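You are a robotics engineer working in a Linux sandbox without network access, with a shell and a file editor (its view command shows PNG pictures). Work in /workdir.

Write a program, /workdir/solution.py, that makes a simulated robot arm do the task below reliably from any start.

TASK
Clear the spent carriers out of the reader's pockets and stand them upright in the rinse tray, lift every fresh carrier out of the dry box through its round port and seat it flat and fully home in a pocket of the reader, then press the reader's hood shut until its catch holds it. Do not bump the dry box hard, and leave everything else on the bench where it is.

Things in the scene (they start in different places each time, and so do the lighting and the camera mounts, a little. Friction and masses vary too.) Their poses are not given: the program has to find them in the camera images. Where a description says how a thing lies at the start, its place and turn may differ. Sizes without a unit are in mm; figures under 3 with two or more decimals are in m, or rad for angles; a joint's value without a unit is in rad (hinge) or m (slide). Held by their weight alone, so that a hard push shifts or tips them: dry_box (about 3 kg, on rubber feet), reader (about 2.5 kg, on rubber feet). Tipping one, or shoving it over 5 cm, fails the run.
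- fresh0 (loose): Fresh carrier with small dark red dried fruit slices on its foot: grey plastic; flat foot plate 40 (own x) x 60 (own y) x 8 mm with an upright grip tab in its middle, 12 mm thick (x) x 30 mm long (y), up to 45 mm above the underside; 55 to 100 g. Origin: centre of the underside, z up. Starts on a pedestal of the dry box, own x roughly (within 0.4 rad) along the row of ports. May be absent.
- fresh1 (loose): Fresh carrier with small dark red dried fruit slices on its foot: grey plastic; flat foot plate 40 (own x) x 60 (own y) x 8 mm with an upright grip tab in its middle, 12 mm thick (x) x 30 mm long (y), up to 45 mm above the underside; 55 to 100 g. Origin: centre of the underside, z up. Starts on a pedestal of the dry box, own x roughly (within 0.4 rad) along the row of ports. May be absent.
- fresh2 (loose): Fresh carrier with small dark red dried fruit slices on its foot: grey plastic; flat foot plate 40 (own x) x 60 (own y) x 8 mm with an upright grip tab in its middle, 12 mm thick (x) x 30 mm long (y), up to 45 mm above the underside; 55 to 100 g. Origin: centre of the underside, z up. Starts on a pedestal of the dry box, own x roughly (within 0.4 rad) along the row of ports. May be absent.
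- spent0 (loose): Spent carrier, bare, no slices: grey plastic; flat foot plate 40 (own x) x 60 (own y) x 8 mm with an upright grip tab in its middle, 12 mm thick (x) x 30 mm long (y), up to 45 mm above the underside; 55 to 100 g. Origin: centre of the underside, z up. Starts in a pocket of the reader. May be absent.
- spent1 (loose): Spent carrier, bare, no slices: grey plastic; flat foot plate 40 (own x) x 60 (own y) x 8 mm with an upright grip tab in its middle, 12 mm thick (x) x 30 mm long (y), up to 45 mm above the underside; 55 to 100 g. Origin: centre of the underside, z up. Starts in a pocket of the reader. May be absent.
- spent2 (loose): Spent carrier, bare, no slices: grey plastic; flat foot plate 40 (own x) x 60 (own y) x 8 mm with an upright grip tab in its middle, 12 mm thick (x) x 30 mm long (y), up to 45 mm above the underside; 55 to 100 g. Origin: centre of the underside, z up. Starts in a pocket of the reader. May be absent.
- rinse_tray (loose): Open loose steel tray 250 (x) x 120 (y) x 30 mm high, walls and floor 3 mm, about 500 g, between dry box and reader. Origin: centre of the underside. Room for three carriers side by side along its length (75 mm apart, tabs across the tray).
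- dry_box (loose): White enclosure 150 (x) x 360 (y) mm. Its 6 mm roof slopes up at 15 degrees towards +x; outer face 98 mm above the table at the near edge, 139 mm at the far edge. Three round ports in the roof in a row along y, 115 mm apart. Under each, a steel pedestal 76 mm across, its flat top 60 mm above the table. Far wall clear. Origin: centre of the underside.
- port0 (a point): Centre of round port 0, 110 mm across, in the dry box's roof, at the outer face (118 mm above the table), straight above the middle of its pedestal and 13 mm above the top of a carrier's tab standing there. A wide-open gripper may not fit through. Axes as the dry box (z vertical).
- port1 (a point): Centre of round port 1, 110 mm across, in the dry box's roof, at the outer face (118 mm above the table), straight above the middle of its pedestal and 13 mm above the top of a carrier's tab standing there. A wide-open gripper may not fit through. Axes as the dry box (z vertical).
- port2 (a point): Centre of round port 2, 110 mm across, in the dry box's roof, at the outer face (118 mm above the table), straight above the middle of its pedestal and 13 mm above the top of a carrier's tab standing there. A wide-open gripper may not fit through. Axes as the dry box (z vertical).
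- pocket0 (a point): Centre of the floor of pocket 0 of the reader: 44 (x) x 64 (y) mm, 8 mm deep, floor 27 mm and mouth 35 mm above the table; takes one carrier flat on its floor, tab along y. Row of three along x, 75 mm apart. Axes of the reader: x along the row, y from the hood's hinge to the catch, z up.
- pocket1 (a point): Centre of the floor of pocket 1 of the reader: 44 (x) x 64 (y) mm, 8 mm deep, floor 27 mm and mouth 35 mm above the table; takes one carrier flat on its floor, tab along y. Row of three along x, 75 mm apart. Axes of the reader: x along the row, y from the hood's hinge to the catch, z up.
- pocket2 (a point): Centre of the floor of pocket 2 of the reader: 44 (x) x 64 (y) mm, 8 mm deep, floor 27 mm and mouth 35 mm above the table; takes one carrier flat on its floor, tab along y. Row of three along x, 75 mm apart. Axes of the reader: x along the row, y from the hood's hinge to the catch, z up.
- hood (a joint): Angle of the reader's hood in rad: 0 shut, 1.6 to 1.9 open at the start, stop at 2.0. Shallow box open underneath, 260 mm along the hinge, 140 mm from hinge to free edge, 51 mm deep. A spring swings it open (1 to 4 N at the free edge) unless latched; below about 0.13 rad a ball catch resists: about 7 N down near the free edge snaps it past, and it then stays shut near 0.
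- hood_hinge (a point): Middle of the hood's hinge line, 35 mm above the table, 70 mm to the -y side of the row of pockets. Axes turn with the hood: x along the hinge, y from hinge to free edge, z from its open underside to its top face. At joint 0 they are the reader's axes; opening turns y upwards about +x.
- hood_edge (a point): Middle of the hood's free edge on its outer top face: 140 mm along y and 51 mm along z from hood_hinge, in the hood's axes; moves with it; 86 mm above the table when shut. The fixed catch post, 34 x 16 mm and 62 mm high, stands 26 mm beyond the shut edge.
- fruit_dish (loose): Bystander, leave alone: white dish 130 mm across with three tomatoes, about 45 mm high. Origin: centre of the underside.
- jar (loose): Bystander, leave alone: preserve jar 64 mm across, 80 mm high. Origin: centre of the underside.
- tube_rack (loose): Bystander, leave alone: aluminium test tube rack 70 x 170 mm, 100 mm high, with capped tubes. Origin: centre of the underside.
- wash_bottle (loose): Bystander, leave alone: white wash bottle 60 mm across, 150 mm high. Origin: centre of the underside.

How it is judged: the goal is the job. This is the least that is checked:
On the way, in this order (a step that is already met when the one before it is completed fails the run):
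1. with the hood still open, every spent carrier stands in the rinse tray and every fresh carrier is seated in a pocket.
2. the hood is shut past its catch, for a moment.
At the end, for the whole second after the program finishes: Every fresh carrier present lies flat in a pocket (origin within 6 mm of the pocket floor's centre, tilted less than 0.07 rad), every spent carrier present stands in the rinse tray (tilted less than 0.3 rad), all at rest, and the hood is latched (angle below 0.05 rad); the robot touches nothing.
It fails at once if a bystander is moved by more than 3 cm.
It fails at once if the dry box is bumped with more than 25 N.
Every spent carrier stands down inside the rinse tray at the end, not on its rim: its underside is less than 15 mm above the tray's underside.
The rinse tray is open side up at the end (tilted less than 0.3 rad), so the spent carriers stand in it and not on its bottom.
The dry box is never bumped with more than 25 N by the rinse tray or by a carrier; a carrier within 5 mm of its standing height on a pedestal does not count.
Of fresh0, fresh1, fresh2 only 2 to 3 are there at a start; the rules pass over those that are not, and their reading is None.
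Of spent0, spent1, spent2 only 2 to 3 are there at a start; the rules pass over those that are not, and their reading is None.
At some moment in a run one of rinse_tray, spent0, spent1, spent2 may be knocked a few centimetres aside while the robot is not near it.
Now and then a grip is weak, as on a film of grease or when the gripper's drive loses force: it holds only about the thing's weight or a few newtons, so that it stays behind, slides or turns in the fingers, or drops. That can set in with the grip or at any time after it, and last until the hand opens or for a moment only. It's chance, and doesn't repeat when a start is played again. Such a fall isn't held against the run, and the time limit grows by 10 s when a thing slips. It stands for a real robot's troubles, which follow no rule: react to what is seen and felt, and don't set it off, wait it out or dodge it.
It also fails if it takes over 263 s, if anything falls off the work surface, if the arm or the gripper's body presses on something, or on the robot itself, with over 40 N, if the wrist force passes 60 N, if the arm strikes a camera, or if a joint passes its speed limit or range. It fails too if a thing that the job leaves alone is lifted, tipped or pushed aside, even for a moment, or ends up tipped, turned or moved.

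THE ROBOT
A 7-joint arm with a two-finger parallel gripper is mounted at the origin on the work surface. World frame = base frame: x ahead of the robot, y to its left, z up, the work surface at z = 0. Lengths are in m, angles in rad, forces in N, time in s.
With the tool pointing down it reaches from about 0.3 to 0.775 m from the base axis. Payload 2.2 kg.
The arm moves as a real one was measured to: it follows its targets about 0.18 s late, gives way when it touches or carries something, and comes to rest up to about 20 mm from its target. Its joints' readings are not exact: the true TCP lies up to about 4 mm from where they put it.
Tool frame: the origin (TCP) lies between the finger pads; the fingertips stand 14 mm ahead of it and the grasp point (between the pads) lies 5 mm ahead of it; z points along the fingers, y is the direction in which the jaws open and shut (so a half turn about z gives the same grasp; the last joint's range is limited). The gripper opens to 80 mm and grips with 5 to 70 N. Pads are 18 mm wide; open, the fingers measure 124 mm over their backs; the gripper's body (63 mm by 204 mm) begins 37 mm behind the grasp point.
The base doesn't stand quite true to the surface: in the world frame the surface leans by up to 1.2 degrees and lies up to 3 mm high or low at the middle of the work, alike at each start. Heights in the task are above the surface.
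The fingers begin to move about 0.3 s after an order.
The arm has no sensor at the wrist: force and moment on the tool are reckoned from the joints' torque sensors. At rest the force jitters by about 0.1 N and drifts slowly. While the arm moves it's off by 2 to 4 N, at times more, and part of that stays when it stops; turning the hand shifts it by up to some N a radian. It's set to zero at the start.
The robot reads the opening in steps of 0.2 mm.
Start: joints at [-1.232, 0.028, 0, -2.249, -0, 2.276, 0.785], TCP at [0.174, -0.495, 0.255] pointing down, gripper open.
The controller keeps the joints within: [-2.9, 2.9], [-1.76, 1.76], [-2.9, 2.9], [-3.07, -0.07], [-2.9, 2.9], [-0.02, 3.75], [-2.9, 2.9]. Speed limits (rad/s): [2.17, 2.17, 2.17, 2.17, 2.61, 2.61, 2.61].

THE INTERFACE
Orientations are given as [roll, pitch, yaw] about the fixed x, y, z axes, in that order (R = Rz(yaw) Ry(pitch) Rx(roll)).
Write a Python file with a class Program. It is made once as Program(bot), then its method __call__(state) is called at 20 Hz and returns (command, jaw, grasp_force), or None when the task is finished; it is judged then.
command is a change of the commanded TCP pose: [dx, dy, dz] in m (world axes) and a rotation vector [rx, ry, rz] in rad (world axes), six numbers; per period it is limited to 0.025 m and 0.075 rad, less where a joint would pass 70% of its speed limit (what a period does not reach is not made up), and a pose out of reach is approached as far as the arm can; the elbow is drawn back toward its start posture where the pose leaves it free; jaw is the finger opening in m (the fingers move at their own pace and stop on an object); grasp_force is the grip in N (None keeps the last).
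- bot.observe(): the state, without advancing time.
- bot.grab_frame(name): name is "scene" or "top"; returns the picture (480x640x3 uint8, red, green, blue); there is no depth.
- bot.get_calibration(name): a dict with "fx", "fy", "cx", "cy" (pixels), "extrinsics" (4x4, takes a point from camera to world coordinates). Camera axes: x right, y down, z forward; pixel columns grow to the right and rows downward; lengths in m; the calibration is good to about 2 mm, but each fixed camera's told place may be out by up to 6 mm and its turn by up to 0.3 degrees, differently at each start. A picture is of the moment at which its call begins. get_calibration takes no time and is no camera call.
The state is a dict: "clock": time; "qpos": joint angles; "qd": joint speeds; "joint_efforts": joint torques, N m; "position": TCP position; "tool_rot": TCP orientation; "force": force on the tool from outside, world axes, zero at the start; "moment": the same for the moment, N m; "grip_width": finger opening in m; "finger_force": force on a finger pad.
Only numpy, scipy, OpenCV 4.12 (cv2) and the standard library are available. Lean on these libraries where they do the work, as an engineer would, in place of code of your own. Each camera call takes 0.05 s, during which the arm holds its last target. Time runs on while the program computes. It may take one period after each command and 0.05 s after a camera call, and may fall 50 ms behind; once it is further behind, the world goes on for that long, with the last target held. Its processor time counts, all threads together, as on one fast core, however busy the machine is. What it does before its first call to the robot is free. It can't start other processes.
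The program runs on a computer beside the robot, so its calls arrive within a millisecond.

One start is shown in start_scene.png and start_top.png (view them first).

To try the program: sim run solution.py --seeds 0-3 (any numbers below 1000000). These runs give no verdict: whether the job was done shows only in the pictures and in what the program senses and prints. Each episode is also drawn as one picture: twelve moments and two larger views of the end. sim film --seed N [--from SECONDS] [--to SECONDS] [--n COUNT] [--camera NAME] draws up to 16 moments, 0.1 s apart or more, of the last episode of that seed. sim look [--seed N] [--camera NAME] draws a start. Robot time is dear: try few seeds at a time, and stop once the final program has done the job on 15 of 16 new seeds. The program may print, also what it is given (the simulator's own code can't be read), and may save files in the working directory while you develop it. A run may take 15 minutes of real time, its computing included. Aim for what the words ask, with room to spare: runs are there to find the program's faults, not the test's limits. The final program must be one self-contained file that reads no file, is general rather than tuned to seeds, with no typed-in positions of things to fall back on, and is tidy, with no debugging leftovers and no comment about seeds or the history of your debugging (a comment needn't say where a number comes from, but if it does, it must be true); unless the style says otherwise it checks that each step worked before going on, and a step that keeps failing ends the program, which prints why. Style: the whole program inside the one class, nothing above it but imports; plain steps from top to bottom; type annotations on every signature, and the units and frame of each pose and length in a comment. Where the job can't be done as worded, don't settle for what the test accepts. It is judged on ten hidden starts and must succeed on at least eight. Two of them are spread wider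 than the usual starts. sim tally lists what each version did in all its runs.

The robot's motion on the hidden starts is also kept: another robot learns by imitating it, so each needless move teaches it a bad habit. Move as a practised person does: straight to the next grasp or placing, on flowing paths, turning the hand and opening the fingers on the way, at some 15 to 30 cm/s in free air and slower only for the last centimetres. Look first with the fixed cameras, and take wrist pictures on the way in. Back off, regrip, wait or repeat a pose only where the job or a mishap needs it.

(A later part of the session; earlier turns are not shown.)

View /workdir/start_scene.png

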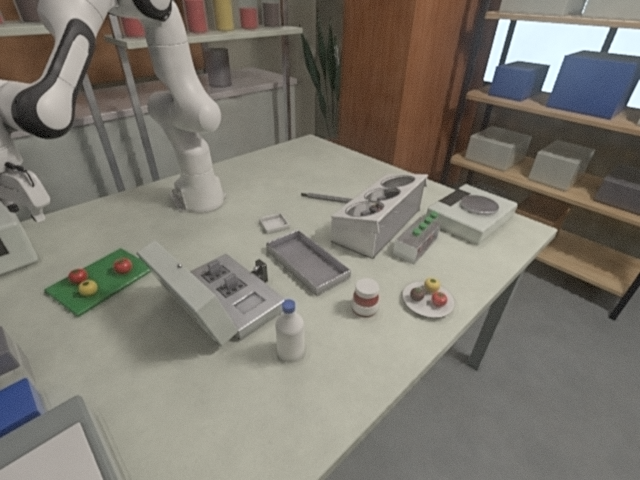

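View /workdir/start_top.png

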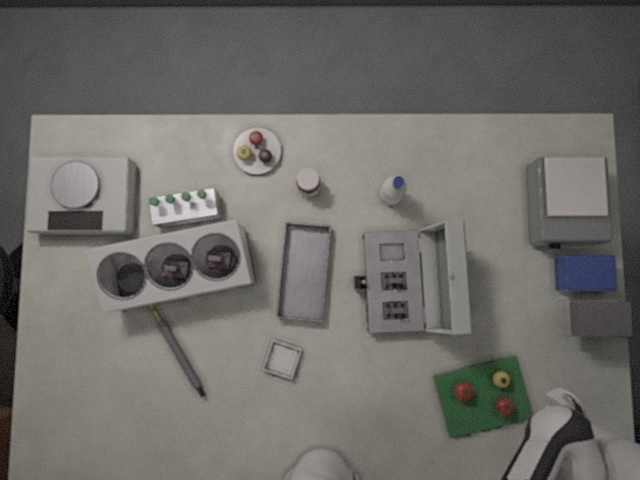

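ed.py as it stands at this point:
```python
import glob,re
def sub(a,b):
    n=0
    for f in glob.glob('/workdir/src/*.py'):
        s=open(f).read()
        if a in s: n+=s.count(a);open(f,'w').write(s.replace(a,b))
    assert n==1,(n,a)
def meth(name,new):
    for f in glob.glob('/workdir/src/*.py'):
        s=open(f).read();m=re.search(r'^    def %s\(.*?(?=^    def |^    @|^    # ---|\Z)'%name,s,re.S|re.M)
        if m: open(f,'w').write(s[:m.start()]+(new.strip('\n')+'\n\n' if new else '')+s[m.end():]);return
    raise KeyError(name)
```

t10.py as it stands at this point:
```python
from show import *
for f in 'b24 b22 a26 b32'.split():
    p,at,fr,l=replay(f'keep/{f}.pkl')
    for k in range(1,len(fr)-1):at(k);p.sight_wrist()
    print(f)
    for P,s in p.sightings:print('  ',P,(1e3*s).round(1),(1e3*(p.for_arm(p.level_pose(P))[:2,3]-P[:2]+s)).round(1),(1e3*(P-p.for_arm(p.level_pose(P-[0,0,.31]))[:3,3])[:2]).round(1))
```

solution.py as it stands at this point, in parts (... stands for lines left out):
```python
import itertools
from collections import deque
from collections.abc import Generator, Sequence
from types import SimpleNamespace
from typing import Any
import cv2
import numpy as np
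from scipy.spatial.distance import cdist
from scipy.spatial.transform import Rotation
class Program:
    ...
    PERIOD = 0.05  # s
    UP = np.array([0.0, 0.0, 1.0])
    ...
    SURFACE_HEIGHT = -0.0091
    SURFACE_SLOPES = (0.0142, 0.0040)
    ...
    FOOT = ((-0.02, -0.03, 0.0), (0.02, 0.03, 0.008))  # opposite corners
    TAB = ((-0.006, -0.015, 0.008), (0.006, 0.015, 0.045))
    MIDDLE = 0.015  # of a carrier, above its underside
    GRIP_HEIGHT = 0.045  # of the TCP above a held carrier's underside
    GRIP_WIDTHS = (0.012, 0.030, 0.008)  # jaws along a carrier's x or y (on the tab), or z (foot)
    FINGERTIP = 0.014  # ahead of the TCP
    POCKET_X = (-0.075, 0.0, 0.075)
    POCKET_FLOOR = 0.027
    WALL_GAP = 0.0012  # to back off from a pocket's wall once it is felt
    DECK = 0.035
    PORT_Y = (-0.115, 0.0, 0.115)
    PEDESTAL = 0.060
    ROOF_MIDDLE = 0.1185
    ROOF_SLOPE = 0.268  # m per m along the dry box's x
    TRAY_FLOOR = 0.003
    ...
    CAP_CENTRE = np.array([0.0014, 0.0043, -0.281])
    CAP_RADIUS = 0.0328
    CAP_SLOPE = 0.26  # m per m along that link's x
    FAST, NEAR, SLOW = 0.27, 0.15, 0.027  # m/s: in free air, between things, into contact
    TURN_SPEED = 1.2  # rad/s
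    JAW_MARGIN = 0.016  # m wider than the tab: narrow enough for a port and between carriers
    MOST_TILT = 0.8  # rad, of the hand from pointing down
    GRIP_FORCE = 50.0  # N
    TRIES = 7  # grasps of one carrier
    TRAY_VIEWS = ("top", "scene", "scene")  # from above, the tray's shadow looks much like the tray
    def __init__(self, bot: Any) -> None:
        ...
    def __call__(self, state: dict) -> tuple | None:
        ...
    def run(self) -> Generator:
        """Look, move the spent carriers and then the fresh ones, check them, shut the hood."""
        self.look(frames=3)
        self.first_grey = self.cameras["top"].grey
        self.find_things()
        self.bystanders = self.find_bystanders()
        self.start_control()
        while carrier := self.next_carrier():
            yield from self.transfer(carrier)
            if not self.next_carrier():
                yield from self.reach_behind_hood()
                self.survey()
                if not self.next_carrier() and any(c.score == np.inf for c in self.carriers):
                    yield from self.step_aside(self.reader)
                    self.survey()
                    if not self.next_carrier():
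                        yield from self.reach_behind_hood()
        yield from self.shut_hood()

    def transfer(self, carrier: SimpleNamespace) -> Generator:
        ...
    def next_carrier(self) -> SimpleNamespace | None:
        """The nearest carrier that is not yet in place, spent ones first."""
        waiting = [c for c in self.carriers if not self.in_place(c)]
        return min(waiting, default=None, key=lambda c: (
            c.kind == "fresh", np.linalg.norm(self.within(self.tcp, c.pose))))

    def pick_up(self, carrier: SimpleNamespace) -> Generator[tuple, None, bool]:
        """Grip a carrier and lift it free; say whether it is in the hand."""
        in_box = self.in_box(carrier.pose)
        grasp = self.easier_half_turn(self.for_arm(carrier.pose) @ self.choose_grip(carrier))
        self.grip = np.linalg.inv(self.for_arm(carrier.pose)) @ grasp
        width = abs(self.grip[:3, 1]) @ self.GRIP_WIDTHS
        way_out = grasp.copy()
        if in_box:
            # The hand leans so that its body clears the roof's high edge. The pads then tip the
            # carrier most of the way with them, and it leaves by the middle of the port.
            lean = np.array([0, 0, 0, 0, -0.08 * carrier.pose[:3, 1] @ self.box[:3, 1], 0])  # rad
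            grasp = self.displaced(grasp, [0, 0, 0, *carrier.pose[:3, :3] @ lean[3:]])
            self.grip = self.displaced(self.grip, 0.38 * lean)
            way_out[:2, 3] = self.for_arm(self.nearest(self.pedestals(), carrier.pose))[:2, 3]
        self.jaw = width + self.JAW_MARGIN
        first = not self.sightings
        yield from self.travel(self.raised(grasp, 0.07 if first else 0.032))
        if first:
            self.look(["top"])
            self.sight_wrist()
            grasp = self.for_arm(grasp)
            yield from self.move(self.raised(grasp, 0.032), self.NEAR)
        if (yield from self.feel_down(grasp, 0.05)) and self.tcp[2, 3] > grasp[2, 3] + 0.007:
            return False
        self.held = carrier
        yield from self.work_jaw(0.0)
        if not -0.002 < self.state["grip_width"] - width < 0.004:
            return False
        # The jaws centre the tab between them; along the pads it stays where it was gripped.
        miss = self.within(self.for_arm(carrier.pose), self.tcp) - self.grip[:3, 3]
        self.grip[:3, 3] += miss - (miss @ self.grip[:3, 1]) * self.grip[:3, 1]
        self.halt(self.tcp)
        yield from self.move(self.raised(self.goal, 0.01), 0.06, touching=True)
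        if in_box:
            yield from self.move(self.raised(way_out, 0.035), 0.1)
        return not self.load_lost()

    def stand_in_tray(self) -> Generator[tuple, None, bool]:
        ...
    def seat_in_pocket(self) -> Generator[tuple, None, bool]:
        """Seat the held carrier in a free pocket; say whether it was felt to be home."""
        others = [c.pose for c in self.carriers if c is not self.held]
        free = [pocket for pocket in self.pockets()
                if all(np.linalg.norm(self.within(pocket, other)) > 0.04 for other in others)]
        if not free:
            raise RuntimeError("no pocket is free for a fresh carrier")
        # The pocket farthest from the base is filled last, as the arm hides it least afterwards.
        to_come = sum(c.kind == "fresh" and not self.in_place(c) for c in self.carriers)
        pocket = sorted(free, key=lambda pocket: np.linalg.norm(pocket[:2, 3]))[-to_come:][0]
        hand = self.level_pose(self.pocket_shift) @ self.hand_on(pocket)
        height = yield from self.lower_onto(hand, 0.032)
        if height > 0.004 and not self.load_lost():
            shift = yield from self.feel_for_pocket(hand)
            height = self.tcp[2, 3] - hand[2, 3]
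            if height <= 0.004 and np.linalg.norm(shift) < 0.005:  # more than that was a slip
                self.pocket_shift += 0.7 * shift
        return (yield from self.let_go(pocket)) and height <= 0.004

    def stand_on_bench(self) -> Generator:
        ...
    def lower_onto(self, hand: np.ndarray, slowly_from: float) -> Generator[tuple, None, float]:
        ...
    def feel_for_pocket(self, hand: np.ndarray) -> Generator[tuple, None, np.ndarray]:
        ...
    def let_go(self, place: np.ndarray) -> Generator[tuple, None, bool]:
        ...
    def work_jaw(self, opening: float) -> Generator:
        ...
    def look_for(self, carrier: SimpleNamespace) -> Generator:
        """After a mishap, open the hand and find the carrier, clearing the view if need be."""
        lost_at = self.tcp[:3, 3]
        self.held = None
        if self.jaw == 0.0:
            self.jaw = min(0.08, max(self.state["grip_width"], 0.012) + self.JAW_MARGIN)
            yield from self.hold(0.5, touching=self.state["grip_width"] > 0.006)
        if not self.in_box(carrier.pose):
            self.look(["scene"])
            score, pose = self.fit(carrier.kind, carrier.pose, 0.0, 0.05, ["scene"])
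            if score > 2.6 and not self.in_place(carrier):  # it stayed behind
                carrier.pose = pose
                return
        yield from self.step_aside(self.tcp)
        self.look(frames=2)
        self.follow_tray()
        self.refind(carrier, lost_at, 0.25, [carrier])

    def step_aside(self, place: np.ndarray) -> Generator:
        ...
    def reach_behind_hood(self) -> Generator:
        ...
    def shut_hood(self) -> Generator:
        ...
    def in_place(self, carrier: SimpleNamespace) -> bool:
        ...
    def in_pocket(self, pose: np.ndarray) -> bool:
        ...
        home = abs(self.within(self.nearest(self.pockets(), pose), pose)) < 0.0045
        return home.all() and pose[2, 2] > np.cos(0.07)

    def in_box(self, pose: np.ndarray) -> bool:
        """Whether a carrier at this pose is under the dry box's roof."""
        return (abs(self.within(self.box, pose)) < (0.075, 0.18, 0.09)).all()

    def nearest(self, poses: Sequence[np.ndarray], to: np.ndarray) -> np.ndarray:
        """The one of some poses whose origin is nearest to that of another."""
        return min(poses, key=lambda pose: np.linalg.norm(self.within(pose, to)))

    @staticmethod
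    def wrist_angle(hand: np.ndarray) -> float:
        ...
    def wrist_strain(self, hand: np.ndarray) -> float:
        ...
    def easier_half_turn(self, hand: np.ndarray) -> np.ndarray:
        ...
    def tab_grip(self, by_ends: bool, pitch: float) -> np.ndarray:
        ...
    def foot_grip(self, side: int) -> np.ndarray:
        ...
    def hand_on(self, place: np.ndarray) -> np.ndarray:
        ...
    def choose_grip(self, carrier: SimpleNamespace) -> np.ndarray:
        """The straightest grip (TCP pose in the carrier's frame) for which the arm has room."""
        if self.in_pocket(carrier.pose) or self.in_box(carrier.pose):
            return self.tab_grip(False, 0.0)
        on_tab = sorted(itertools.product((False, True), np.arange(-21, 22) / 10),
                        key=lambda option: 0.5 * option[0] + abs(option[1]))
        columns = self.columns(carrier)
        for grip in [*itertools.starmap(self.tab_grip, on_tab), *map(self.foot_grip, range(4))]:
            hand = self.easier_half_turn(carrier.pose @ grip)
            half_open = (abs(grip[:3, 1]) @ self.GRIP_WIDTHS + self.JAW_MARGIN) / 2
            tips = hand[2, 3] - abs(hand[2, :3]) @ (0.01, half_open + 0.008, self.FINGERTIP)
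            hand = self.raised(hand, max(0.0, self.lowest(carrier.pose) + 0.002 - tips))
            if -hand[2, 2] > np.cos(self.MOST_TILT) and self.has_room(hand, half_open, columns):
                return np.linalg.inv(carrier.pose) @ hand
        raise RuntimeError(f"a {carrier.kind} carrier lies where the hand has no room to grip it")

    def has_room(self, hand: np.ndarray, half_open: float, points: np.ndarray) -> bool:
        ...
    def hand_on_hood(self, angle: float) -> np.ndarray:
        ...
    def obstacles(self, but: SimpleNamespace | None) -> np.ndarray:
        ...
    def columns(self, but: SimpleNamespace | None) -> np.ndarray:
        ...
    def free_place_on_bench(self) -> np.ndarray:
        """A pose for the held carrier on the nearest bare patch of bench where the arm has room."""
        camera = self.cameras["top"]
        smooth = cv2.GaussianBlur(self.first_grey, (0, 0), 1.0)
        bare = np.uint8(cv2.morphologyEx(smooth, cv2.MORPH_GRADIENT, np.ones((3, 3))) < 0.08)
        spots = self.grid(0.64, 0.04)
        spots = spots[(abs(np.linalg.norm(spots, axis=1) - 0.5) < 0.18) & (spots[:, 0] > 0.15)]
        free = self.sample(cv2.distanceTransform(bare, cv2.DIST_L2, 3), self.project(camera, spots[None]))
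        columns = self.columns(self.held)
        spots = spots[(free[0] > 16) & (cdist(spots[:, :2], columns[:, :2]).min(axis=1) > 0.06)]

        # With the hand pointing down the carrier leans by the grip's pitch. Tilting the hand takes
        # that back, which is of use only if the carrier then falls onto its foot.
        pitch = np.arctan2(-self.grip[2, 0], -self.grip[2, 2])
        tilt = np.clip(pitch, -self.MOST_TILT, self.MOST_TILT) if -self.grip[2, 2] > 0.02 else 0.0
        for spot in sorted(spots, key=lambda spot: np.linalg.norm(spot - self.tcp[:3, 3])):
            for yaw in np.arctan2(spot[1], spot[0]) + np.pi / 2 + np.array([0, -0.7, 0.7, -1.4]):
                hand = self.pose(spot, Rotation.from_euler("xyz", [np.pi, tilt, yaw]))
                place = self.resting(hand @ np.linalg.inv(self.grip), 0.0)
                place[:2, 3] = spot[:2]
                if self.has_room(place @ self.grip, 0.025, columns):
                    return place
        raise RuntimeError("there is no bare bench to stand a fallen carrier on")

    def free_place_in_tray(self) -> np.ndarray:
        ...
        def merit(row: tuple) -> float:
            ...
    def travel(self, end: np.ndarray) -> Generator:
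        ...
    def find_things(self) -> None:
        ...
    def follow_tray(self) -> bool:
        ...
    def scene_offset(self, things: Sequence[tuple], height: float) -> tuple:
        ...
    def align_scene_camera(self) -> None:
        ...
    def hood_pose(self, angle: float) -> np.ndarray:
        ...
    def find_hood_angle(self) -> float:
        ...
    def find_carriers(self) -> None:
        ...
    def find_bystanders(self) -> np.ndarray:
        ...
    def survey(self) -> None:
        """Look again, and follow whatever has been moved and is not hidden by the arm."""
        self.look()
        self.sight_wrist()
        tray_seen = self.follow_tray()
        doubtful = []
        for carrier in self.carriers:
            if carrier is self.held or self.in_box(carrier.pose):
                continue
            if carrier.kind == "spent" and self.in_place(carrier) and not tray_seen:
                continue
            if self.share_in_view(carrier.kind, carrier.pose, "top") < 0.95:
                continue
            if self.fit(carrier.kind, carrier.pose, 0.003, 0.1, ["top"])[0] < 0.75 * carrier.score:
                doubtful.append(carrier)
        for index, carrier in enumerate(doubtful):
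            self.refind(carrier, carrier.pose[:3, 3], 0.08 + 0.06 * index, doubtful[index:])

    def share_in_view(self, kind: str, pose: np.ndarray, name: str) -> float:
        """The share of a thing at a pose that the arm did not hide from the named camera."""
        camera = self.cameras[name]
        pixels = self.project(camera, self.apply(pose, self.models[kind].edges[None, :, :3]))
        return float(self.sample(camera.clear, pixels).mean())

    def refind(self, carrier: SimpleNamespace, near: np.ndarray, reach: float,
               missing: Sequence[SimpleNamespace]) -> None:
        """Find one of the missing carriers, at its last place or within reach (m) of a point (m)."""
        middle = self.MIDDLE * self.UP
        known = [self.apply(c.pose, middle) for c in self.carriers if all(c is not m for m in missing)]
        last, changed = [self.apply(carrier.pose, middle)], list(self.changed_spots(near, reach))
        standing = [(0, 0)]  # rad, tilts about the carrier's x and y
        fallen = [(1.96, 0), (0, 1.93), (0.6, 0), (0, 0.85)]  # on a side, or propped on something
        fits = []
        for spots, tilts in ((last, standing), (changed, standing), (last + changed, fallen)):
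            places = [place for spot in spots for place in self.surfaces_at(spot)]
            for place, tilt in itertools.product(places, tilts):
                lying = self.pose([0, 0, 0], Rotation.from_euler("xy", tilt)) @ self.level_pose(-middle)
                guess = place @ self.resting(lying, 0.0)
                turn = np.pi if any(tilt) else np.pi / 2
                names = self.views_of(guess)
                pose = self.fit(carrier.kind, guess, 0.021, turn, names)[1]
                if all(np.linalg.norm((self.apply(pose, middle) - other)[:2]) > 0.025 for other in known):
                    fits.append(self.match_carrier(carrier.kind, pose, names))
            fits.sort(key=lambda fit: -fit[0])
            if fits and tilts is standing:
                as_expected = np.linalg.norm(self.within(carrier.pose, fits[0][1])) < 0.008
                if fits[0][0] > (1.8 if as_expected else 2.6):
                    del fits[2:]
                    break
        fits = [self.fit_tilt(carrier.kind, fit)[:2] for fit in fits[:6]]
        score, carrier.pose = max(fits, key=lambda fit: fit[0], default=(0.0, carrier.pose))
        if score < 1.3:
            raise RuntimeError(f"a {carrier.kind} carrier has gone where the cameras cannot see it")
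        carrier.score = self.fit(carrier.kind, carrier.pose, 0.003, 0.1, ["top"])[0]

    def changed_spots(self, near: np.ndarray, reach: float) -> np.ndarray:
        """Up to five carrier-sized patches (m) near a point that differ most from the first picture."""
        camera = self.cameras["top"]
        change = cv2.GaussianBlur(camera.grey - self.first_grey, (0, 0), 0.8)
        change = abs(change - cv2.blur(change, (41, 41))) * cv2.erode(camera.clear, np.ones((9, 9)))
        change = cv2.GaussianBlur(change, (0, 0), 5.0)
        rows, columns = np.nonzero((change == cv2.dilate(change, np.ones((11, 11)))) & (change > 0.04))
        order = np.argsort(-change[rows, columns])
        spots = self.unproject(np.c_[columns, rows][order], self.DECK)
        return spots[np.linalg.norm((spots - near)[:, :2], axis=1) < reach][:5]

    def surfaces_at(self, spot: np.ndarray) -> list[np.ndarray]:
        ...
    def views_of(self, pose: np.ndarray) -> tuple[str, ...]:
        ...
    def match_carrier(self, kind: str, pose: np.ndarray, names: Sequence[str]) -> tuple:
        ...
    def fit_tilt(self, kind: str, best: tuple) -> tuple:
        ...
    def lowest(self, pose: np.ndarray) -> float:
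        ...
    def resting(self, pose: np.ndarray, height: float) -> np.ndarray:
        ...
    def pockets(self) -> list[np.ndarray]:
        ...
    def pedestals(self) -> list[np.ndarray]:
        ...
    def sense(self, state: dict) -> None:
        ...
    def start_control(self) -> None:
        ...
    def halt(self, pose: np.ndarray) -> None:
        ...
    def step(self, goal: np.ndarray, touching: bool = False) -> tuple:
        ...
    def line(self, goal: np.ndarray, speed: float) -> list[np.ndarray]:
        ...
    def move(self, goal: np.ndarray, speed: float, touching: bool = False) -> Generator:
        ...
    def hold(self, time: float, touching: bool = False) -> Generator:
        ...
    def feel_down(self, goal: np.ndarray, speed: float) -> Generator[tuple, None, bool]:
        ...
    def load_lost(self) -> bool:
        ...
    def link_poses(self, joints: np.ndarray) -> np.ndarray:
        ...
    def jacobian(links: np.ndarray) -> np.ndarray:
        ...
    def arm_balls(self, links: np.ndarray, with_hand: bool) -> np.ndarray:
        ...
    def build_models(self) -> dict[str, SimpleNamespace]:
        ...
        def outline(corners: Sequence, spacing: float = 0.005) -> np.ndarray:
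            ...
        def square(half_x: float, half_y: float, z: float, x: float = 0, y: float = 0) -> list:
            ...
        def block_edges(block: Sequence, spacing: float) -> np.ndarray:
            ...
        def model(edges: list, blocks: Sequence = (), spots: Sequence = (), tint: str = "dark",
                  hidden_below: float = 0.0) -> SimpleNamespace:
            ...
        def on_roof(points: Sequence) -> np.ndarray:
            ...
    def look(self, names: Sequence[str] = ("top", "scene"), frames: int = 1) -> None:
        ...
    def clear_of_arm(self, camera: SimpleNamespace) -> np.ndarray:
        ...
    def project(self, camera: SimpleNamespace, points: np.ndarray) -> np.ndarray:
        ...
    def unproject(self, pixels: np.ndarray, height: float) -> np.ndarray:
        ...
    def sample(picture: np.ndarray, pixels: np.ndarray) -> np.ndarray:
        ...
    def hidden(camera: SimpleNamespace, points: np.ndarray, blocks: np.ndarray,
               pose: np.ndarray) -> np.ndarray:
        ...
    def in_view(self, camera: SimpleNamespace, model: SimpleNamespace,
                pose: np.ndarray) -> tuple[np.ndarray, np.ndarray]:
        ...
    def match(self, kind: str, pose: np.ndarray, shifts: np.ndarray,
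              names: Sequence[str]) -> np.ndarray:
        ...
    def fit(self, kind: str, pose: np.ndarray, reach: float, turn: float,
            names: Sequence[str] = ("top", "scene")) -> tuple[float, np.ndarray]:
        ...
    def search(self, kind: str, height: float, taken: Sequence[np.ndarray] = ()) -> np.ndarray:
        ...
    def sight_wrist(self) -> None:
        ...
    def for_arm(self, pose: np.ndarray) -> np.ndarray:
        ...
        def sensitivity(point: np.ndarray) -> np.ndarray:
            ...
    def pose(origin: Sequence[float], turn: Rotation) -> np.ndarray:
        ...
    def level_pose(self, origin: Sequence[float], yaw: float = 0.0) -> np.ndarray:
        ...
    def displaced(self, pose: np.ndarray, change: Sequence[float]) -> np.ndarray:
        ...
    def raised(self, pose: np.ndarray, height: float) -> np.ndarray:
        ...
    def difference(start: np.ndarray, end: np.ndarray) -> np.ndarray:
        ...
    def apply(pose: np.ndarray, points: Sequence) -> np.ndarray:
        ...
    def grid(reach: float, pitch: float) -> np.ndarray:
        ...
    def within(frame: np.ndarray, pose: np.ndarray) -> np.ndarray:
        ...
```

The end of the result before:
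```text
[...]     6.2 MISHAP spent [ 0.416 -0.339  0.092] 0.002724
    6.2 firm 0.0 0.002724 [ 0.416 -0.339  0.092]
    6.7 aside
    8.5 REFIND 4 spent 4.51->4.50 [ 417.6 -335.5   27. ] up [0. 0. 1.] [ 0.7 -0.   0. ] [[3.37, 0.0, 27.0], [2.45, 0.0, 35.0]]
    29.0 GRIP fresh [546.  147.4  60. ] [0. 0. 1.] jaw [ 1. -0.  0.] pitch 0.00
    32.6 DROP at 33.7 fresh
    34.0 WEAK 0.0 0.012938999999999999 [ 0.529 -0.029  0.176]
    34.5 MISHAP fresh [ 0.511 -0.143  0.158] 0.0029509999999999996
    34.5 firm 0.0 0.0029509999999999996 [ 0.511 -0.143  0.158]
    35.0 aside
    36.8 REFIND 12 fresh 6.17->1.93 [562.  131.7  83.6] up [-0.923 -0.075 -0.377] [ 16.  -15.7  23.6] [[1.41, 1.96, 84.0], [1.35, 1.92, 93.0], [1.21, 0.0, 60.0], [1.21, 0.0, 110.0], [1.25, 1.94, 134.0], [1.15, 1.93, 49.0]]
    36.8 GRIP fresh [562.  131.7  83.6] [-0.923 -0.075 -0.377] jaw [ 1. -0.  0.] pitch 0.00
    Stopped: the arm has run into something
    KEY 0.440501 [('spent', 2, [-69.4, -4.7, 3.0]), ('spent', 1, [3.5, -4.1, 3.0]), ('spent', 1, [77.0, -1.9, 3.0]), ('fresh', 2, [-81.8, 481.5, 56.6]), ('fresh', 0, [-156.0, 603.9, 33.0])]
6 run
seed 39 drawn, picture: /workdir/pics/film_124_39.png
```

```bash
cd /workdir && cat zoom.py show.py t8.py; python3 - <<'P'
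import pickle,cv2,numpy as np
rows=[]
for s,f in((34,7),(36,7),(38,9),(39,12)):
    log,fr,cal=pickle.load(open(f'data/r{s}.pkl','rb'))
    im=fr[f][1]
    rows.append(np.hstack([cv2.resize(im['top'][190:390,100:560],None,fx=2,fy=2,interpolation=cv2.INTER_CUBIC),cv2.resize(im['scene'][170:370,100:440],None,fx=2,fy=2,interpolation=cv2.INTER_CUBIC)]))
cv2.imwrite('z.png',np.vstack(rows)[...,::-1])
P
for s in 34 35 36 38 39; do cp data/r$s.pkl keep/d$s.pkl; done
```

View /workdir/z.png

```text
from show import *
o=[]
for a in sys.argv[1:]:
    f,ks,c=a.split(':');p,at,fr,l=replay(f)
    for k in map(int,ks.split(',')):
        at(k);nx=fr[min(k+1,len(fr)-1)] if k!=-1 else fr[-1]
        P=np.array(eval(c)) if ',' in c else nx[2][int(c)][1][:3,3]
        for n in('top','scene'):o+=[draw(p,n,it,P+[0,0,.01],(40,32),5) for it in([],[x[:2] for x in nx[2]])]
grid(o,4)
from off import *
import sys
def replay(f):
    l,fr,c=pickle.load(open(f,'rb'));b=Bot({n+'_cal':c[n] for n in c});p=Program(b)
    def at(k):
        b.d.update({n:[v] for n,v in fr[k][1].items()},state=fr[k][0]);p.look(list(fr[k][1]))
    at(0);p.find_things();return p,at,fr,l
if __name__=='__main__':
    o=[]
    for a in sys.argv[1:]:
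        f,ks=a.split(':');p,at,fr,l=replay(f)
        for k in map(int,ks.split(',')):
            at(k);nx=fr[min(k+1,len(fr)-1)] if k!=-1 else fr[-1]
            for n in('top','scene'):o.append(draw(p,n,[('tray',nx[3])]+[c[:2] for c in nx[2]],np.array([.5,-.02,.03]),(170,85),2.5))
    grid(o,2)
from show import *
for f,k,j in[('a15',9,2),('a17',14,4),('b21',10,3),('b21',14,3),('b27',8,2),('b27',13,2),('b27',17,2),('b31',8,3),('c27',13,3),('c27',17,3),('c27',21,3),('c25',8,2),('c25',8,3),('c25',15,2),('c25',15,3),('c26',14,3),('c28',11,3)]:
    p,at,fr,l=replay(f'keep/{f}.pkl');p.first_grey=p.cameras['top'].grey;at(k);p.follow_tray()
    for c,x in zip(p.carriers,fr[k][2]):c.pose=x[1]
    ft=[];o=p.fit_tilt;p.fit_tilt=lambda *a:(r:=o(*a),ft.append((a[1][0],r[0],np.arccos(min(1,r[1][2,2])),len(r[2]))))[0]
    c=p.carriers[j];t=time.time();p.refind(c,c.pose[:3,3],.08,[c]);print(f,c.kind,p.in_place(c),c.pose[:3,3],c.pose[2,:3],np.round(ft,2).tolist()[:4],'%.2f'%(time.time()-t))
```

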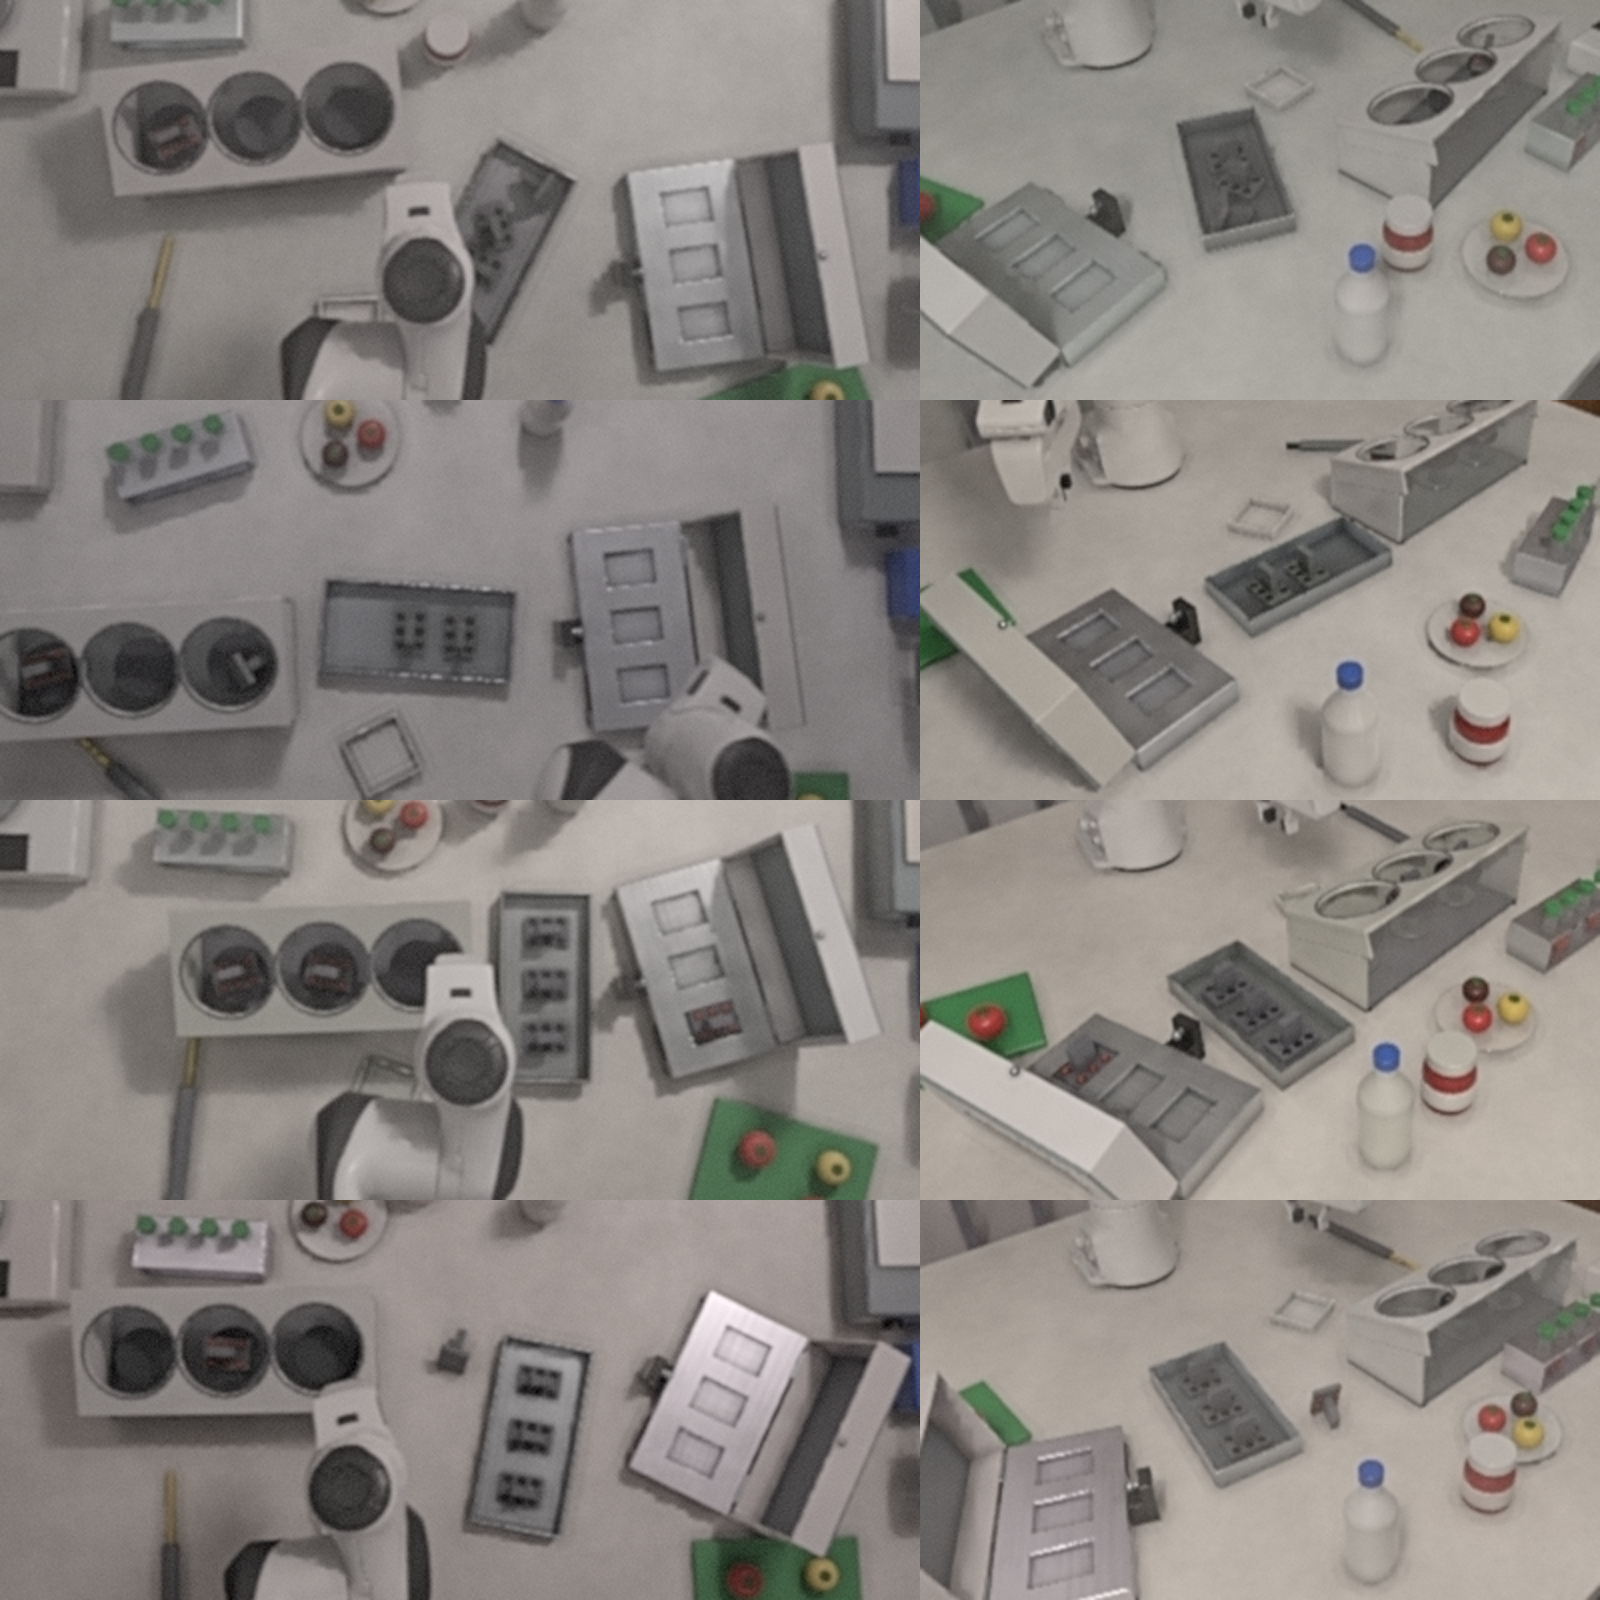

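```bash
cd /workdir && python3 - <<'P'
from ed import *
sub('''        self.first_grey = self.cameras["top"].grey
''','''        self.first_grey = self.latest_grey = self.cameras["top"].grey
''')
sub('''            self.refind(carrier, carrier.pose[:3, 3], 0.08 + 0.06 * index, doubtful[index:])
''','''            spots = self.changed_spots(self.first_grey, carrier.pose[:3, 3], 0.08 + 0.06 * index)
            self.refind(carrier, spots, doubtful[index:])
        camera = self.cameras["top"]
        self.latest_grey = np.where(camera.clear > 0, camera.grey, self.latest_grey)
''')
sub('''    def refind(self, carrier: SimpleNamespace, near: np.ndarray, reach: float,
               missing: Sequence[SimpleNamespace]) -> None:
        """Find one of the missing carriers, at its last place or within reach (m) of a point (m)."""''','''    def refind(self, carrier: SimpleNamespace, changed: np.ndarray,
               missing: Sequence[SimpleNamespace]) -> None:
        """Find one of the missing carriers, at its last place or at a point (m) that has changed."""''')
sub('''        last, changed = [self.apply(carrier.pose, middle)], list(self.changed_spots(near, reach))
''','''        last = [self.apply(carrier.pose, middle)]
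        changed = list(changed[cdist(changed[:, :2], np.array(known)[:, :2]).min(axis=1) > 0.028][:5])
''')
sub('''    def changed_spots(self, near: np.ndarray, reach: float) -> np.ndarray:
        """Up to five carrier-sized patches (m) near a point that differ most from the first picture."""''','''    def changed_spots(self, earlier: np.ndarray, near: np.ndarray, reach: float) -> np.ndarray:
        """Points within reach of one (m) that differ from an earlier top picture, plainest first."""''')
sub("camera.grey - self.first_grey","camera.grey - earlier")
sub("axis=1) < reach][:5]","axis=1) < reach]")
sub("self.refind(carrier, lost_at, 0.25, [carrier])","self.refind(carrier, self.changed_spots(self.latest_grey, lost_at, 0.3), [carrier])")
sub("if self.in_pocket(carrier.pose) or self.in_box(carrier.pose):","if self.in_pocket(carrier.pose) or self.on_pedestal(carrier.pose):")
sub('''    def nearest(self''','''    def on_pedestal(self, pose: np.ndarray) -> bool:
        """Whether a carrier at this pose stands upright under a port."""
        return self.in_box(pose) and pose[2, 2] > np.cos(0.25)

    def nearest(self''')
sub('''        if in_box:
            # The hand leans''','''        if in_box:
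            way_out[:2, 3] = self.for_arm(self.nearest(self.pedestals(), carrier.pose))[:2, 3]
        if self.on_pedestal(carrier.pose):
            # The hand leans''')
sub('''0.38 * lean)
            way_out[:2, 3] = self.for_arm(self.nearest(self.pedestals(), carrier.pose))[:2, 3]
''','''0.38 * lean)
''')
sub("# carrier most of the way with them, and it leaves by the middle of the port.","# carrier most of the way with them.")
sub('''        if in_box:
            yield from self.move(self.raised(way_out''','''        if in_box:  # leave by the middle of the port
            yield from self.move(self.raised(way_out''')
sub("(0.075, 0.18, 0.09)","(0.075, 0.18, 0.1)")
sub('''"""The nearest carrier that is not yet in place, spent ones first."""''','''"""The nearest carrier that is not yet in place: spent ones first, and strays before others."""''')
sub('''c.kind == "fresh", np.linalg''','''c.kind == "fresh", c.tries == 0, np.linalg''')
sub("if height > 0.004 and not self.load_lost():","if 0.004 < height < 0.016 and not self.load_lost():  # on the pocket's rim")
sub('''                if self.has_room(place @ self.grip, 0.025, columns):
''','''                standing = self.level_pose(spot, np.arctan2(place[1, 0], place[0, 0]))
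                hands = (place @ self.grip, self.easier_half_turn(standing @ self.tab_grip(False, 0.0)))
                if all(self.has_room(hand, 0.025, columns) for hand in hands):
''')
sub("columns[:, :2]).min(axis=1) > 0.06)","columns[:, :2]).min(axis=1) > 0.09)")
P
sed -i 's/if not s.in_pocket(c.pose):s.P/if not s.in_pocket(c.pose) and not s.on_pedestal(c.pose):s.P/' dev.txt
cat > t9.py <<'E'
from show import *
o=[]
for f,k,j,near in[('d34',7,3,(.458,-.186)),('d36',7,3,(.417,.181)),('d38',9,4,(.449,-.335)),('d39',12,3,(.511,-.143)),('d35',9,3,(.485,.064))]:
    p,at,fr,l=replay(f'keep/{f}.pkl');p.first_grey=p.latest_grey=p.cameras['top'].grey;p.bystanders=p.find_bystanders()
    for i in range(2,k):
        if len(fr[i][1])==2: at(i);c=p.cameras['top'];p.latest_grey=np.where(c.clear>0,c.grey,p.latest_grey)
    at(k);p.tray=fr[k][3];p.follow_tray()
    for c,x in zip(p.carriers,fr[k][2]):c.pose=x[1]
    ft=[];o_=p.fit_tilt;p.fit_tilt=lambda *a:(r:=o_(*a),ft.append((a[1][0],r[0],np.arccos(min(1,r[1][2,2])),len(r[2]))))[0]
    c=p.carriers[j];t=time.time();p.refind(c,p.changed_spots(p.latest_grey,np.r_[near,0],.3),[c]);print(f,c.kind,p.in_place(c),c.pose[:3,3],c.pose[2,:3],np.round(ft,2).tolist()[:4],'%.2f'%(time.time()-t))
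    o+=[draw(p,n,[(x.kind,x.pose) for x in p.carriers]+[('tray',p.tray)],c.pose[:3,3],(50,40),4) for n in('top','scene')]
    try:
        t=time.time();p.grip=p.choose_grip(c);p.held=c;print(p.grip[:3,1],p.grip[:3,2],p.free_place_on_bench()[:3,[2,3]].T,time.time()-t)
    except RuntimeError as e:print(e)
grid(o,4)
E
python3 t9.py
```

View /workdir/z.png

```text
d34 fresh False [ 0.503 -0.133  0.028] [-0.908  0.129 -0.398] [[1.29, 1.29, 0.0, 2.0], [1.24, 1.25, 1.96, 2.0], [1.06, 1.39, 1.98, 2.0], [1.06, 1.19, 0.18, 2.0]] 1.12
a fresh carrier lies where the hand has no room to grip it
d36 fresh False [0.393 0.231 0.092] [-0.032  0.943 -0.332] [[1.87, 1.88, 0.0, 2.0], [1.86, 1.86, 0.0, 1.0], [1.83, 1.95, 1.91, 1.0], [1.8, 1.8, 1.93, 1.0]] 1.98
a fresh carrier lies where the hand has no room to grip it
d38 fresh True [ 0.452 -0.329  0.027] [0. 0. 1.] [[4.2, 4.22, 0.0, 2.0], [3.05, 3.05, 0.0, 2.0]] 0.25
[ 1. -0.  0.] [ 0. -0. -1.] [[ 0.    0.    1.  ]
 [ 0.28 -0.16  0.  ]] 0.02213120460510254
d39 fresh False [ 0.539 -0.015  0.031] [ 0.     0.925 -0.379] [[3.33, 3.33, 1.96, 2.0], [1.51, 1.51, 0.0, 2.0], [1.5, 1.62, 1.94, 2.0], [1.36, 1.36, 0.6, 2.0]] 1.08
[ 1. -0.  0.] [-0.    -0.964 -0.267] [[ 0.266 -0.399  0.878]
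 [ 0.36   0.24   0.014]] 0.03464388847351074
d35 fresh False [ 0.521  0.145 -0.   ] [0. 0. 1.] [[3.67, 3.67, 0.0, 2.0], [1.37, 1.37, 0.0, 2.0]] 0.35
[-0.  1. -0.] [-0.389 -0.    -0.921] [[-0.    0.    1.  ]
 [ 0.36  0.24  0.  ]] 0.04425215721130371
```

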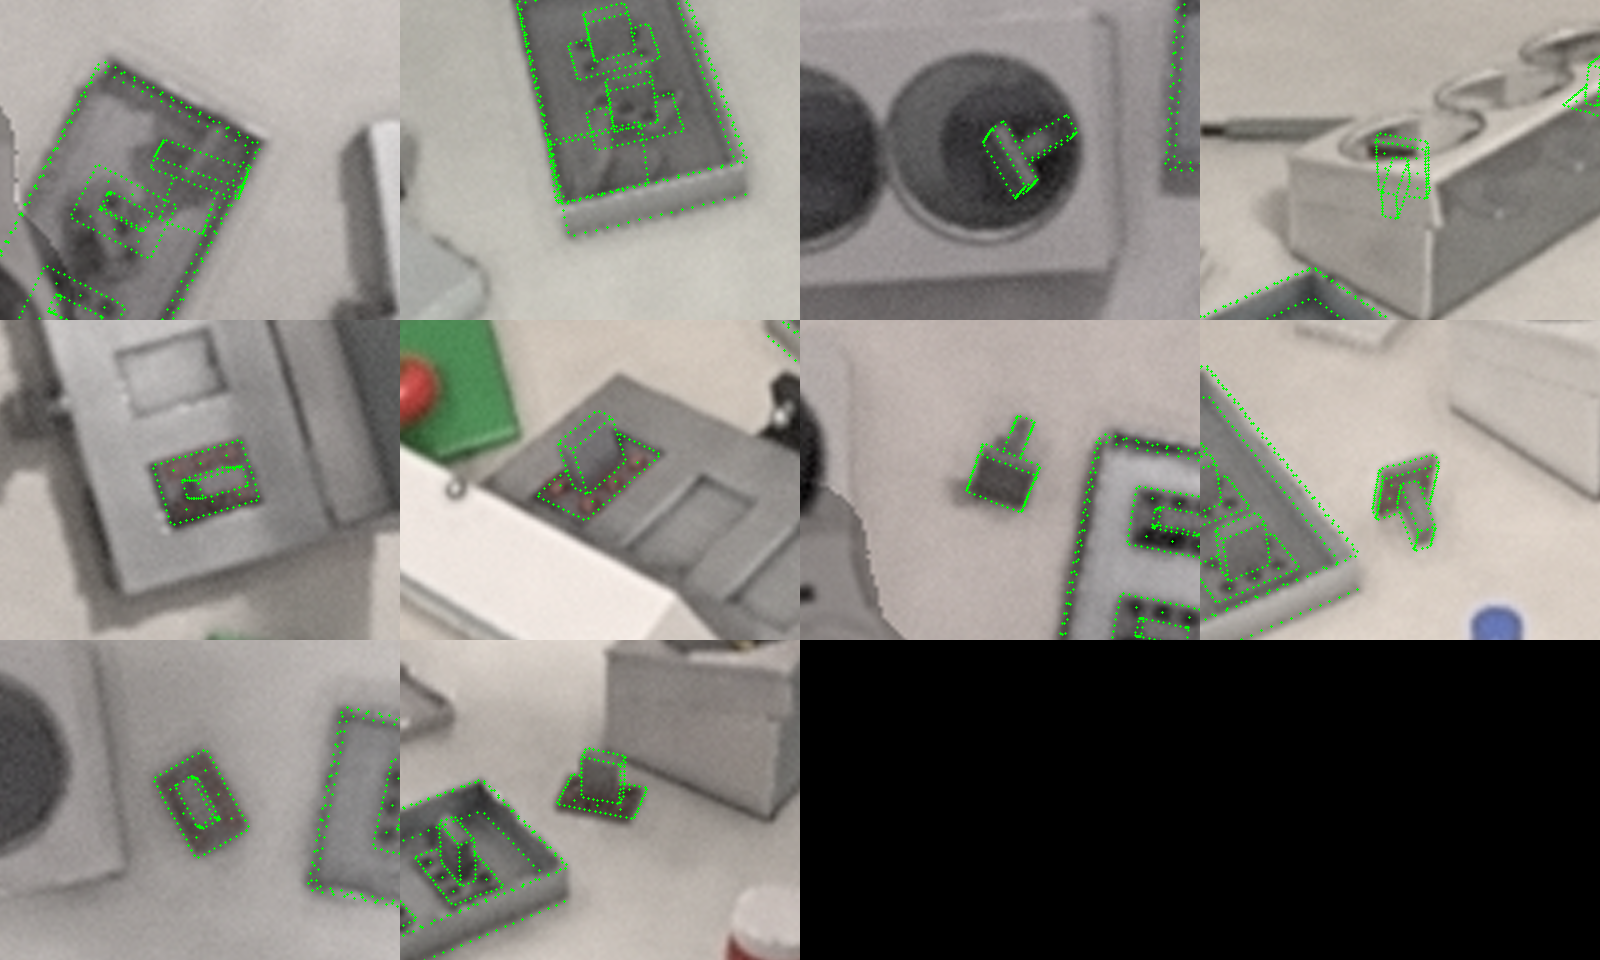

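```bash
cd /workdir && python3 - <<'P'
from ed import *
sub("guess, 0.021, turn, names)","guess, 0.027, turn, names)")
P
cat >> t9.py <<'E'
E
sed 's/^    try:/    print(p.changed_spots(p.latest_grey,np.r_[near,0],.3)[:8])\n    for sd in range(4):\n        h=p.easier_half_turn(c.pose@p.foot_grip(sd));L=p.apply(np.linalg.inv(h),p.columns(c));print(h[:3,2],h[:3,3],p.has_room(h,.012,np.array([[2.,2,2]])),p.columns(c)[(abs(L+.07*p.UP)<(.036,.106,.042)).all(1)][:3].tolist())\n    try:/' t9.py > t10.py; python3 t10.py | head -16; python3 t9.py
```

```text
d34 fresh False [ 0.498 -0.141  0.037] [ 0.179  0.874 -0.451] [[1.41, 1.52, 0.56, 2.0], [1.35, 1.97, 2.04, 2.0], [1.29, 1.29, 0.0, 2.0], [1.27, 1.27, 0.0, 2.0]] 1.45
[[ 0.5   -0.118  0.035]
 [ 0.447 -0.072  0.035]
 [ 0.276 -0.087  0.035]]
[ 0.375 -0.308 -0.874] [ 0.483 -0.13   0.062] False [[0.39337551277363114, -0.06349198045043514, 0.04932481347977381], [0.396979982695473, -0.06522276179389405, 0.04921439371853631], [0.4005844526173149, -0.06695354313735297, 0.04910397395729881]]
[-0.34  -0.923  0.179] [ 0.502 -0.121  0.032] False [[0.5500961283356814, -0.10633142543927893, 0.030000000000000006], [0.5532559732991555, -0.10001934421149164, 0.030000000000000006], [0.5564158182626296, -0.09370726298370437, 0.030000000000000006]]
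[-0.375  0.308  0.874] [ 0.506 -0.15   0.008] False []
[ 0.34   0.923 -0.179] [ 0.488 -0.159  0.039] False [[0.49876089550857083, -0.24790993135431355, 0.034999999999999996], [0.4937789269916879, -0.24866735094052872, 0.034999999999999996], [0.488796958474805, -0.2494247705267439, 0.034999999999999996]]
a fresh carrier lies where the hand has no room to grip it
d36 fresh False [0.393 0.231 0.092] [-0.032  0.943 -0.332] [[1.87, 1.88, 0.0, 2.0], [1.86, 1.86, 0.0, 1.0], [1.83, 1.95, 1.91, 1.0], [1.8, 1.8, 1.93, 1.0]] 2.86
[[ 0.396  0.228  0.035]
 [ 0.382  0.369  0.035]
 [ 0.289  0.22   0.035]
 [ 0.445  0.455  0.035]
 [ 0.382  0.462  0.035]
 [ 0.333  0.312  0.035]
d34 fresh False [ 0.498 -0.141  0.037] [ 0.179  0.874 -0.451] [[1.41, 1.52, 0.56, 2.0], [1.35, 1.97, 2.04, 2.0], [1.29, 1.29, 0.0, 2.0], [1.27, 1.27, 0.0, 2.0]] 1.67
a fresh carrier lies where the hand has no room to grip it
d36 fresh False [0.393 0.231 0.092] [-0.032  0.943 -0.332] [[1.87, 1.88, 0.0, 2.0], [1.86, 1.86, 0.0, 1.0], [1.83, 1.95, 1.91, 1.0], [1.8, 1.8, 1.93, 1.0]] 3.08
a fresh carrier lies where the hand has no room to grip it
d38 fresh True [ 0.452 -0.329  0.027] [0. 0. 1.] [[4.2, 4.22, 0.0, 2.0], [3.05, 3.05, 0.0, 2.0]] 0.36
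[ 1. -0.  0.] [ 0. -0. -1.] [[ 0.    0.    1.  ]
 [ 0.28 -0.16  0.  ]] 0.026009559631347656
d39 fresh False [ 0.539 -0.015  0.031] [ 0.     0.925 -0.379] [[3.33, 3.33, 1.96, 2.0], [1.51, 1.51, 0.0, 2.0], [1.5, 1.62, 1.94, 2.0], [1.36, 1.36, 0.6, 2.0]] 1.68
[ 1. -0.  0.] [-0.    -0.964 -0.267] [[ 0.266 -0.399  0.878]
 [ 0.36   0.24   0.014]] 0.0433502197265625
d35 fresh False [ 0.521  0.145 -0.   ] [0. 0. 1.] [[3.67, 3.67, 0.0, 2.0], [1.37, 1.37, 0.0, 2.0]] 0.54
[-0.  1. -0.] [-0.389 -0.    -0.921] [[-0.    0.    1.  ]
 [ 0.36  0.24  0.  ]] 0.05371451377868652
```

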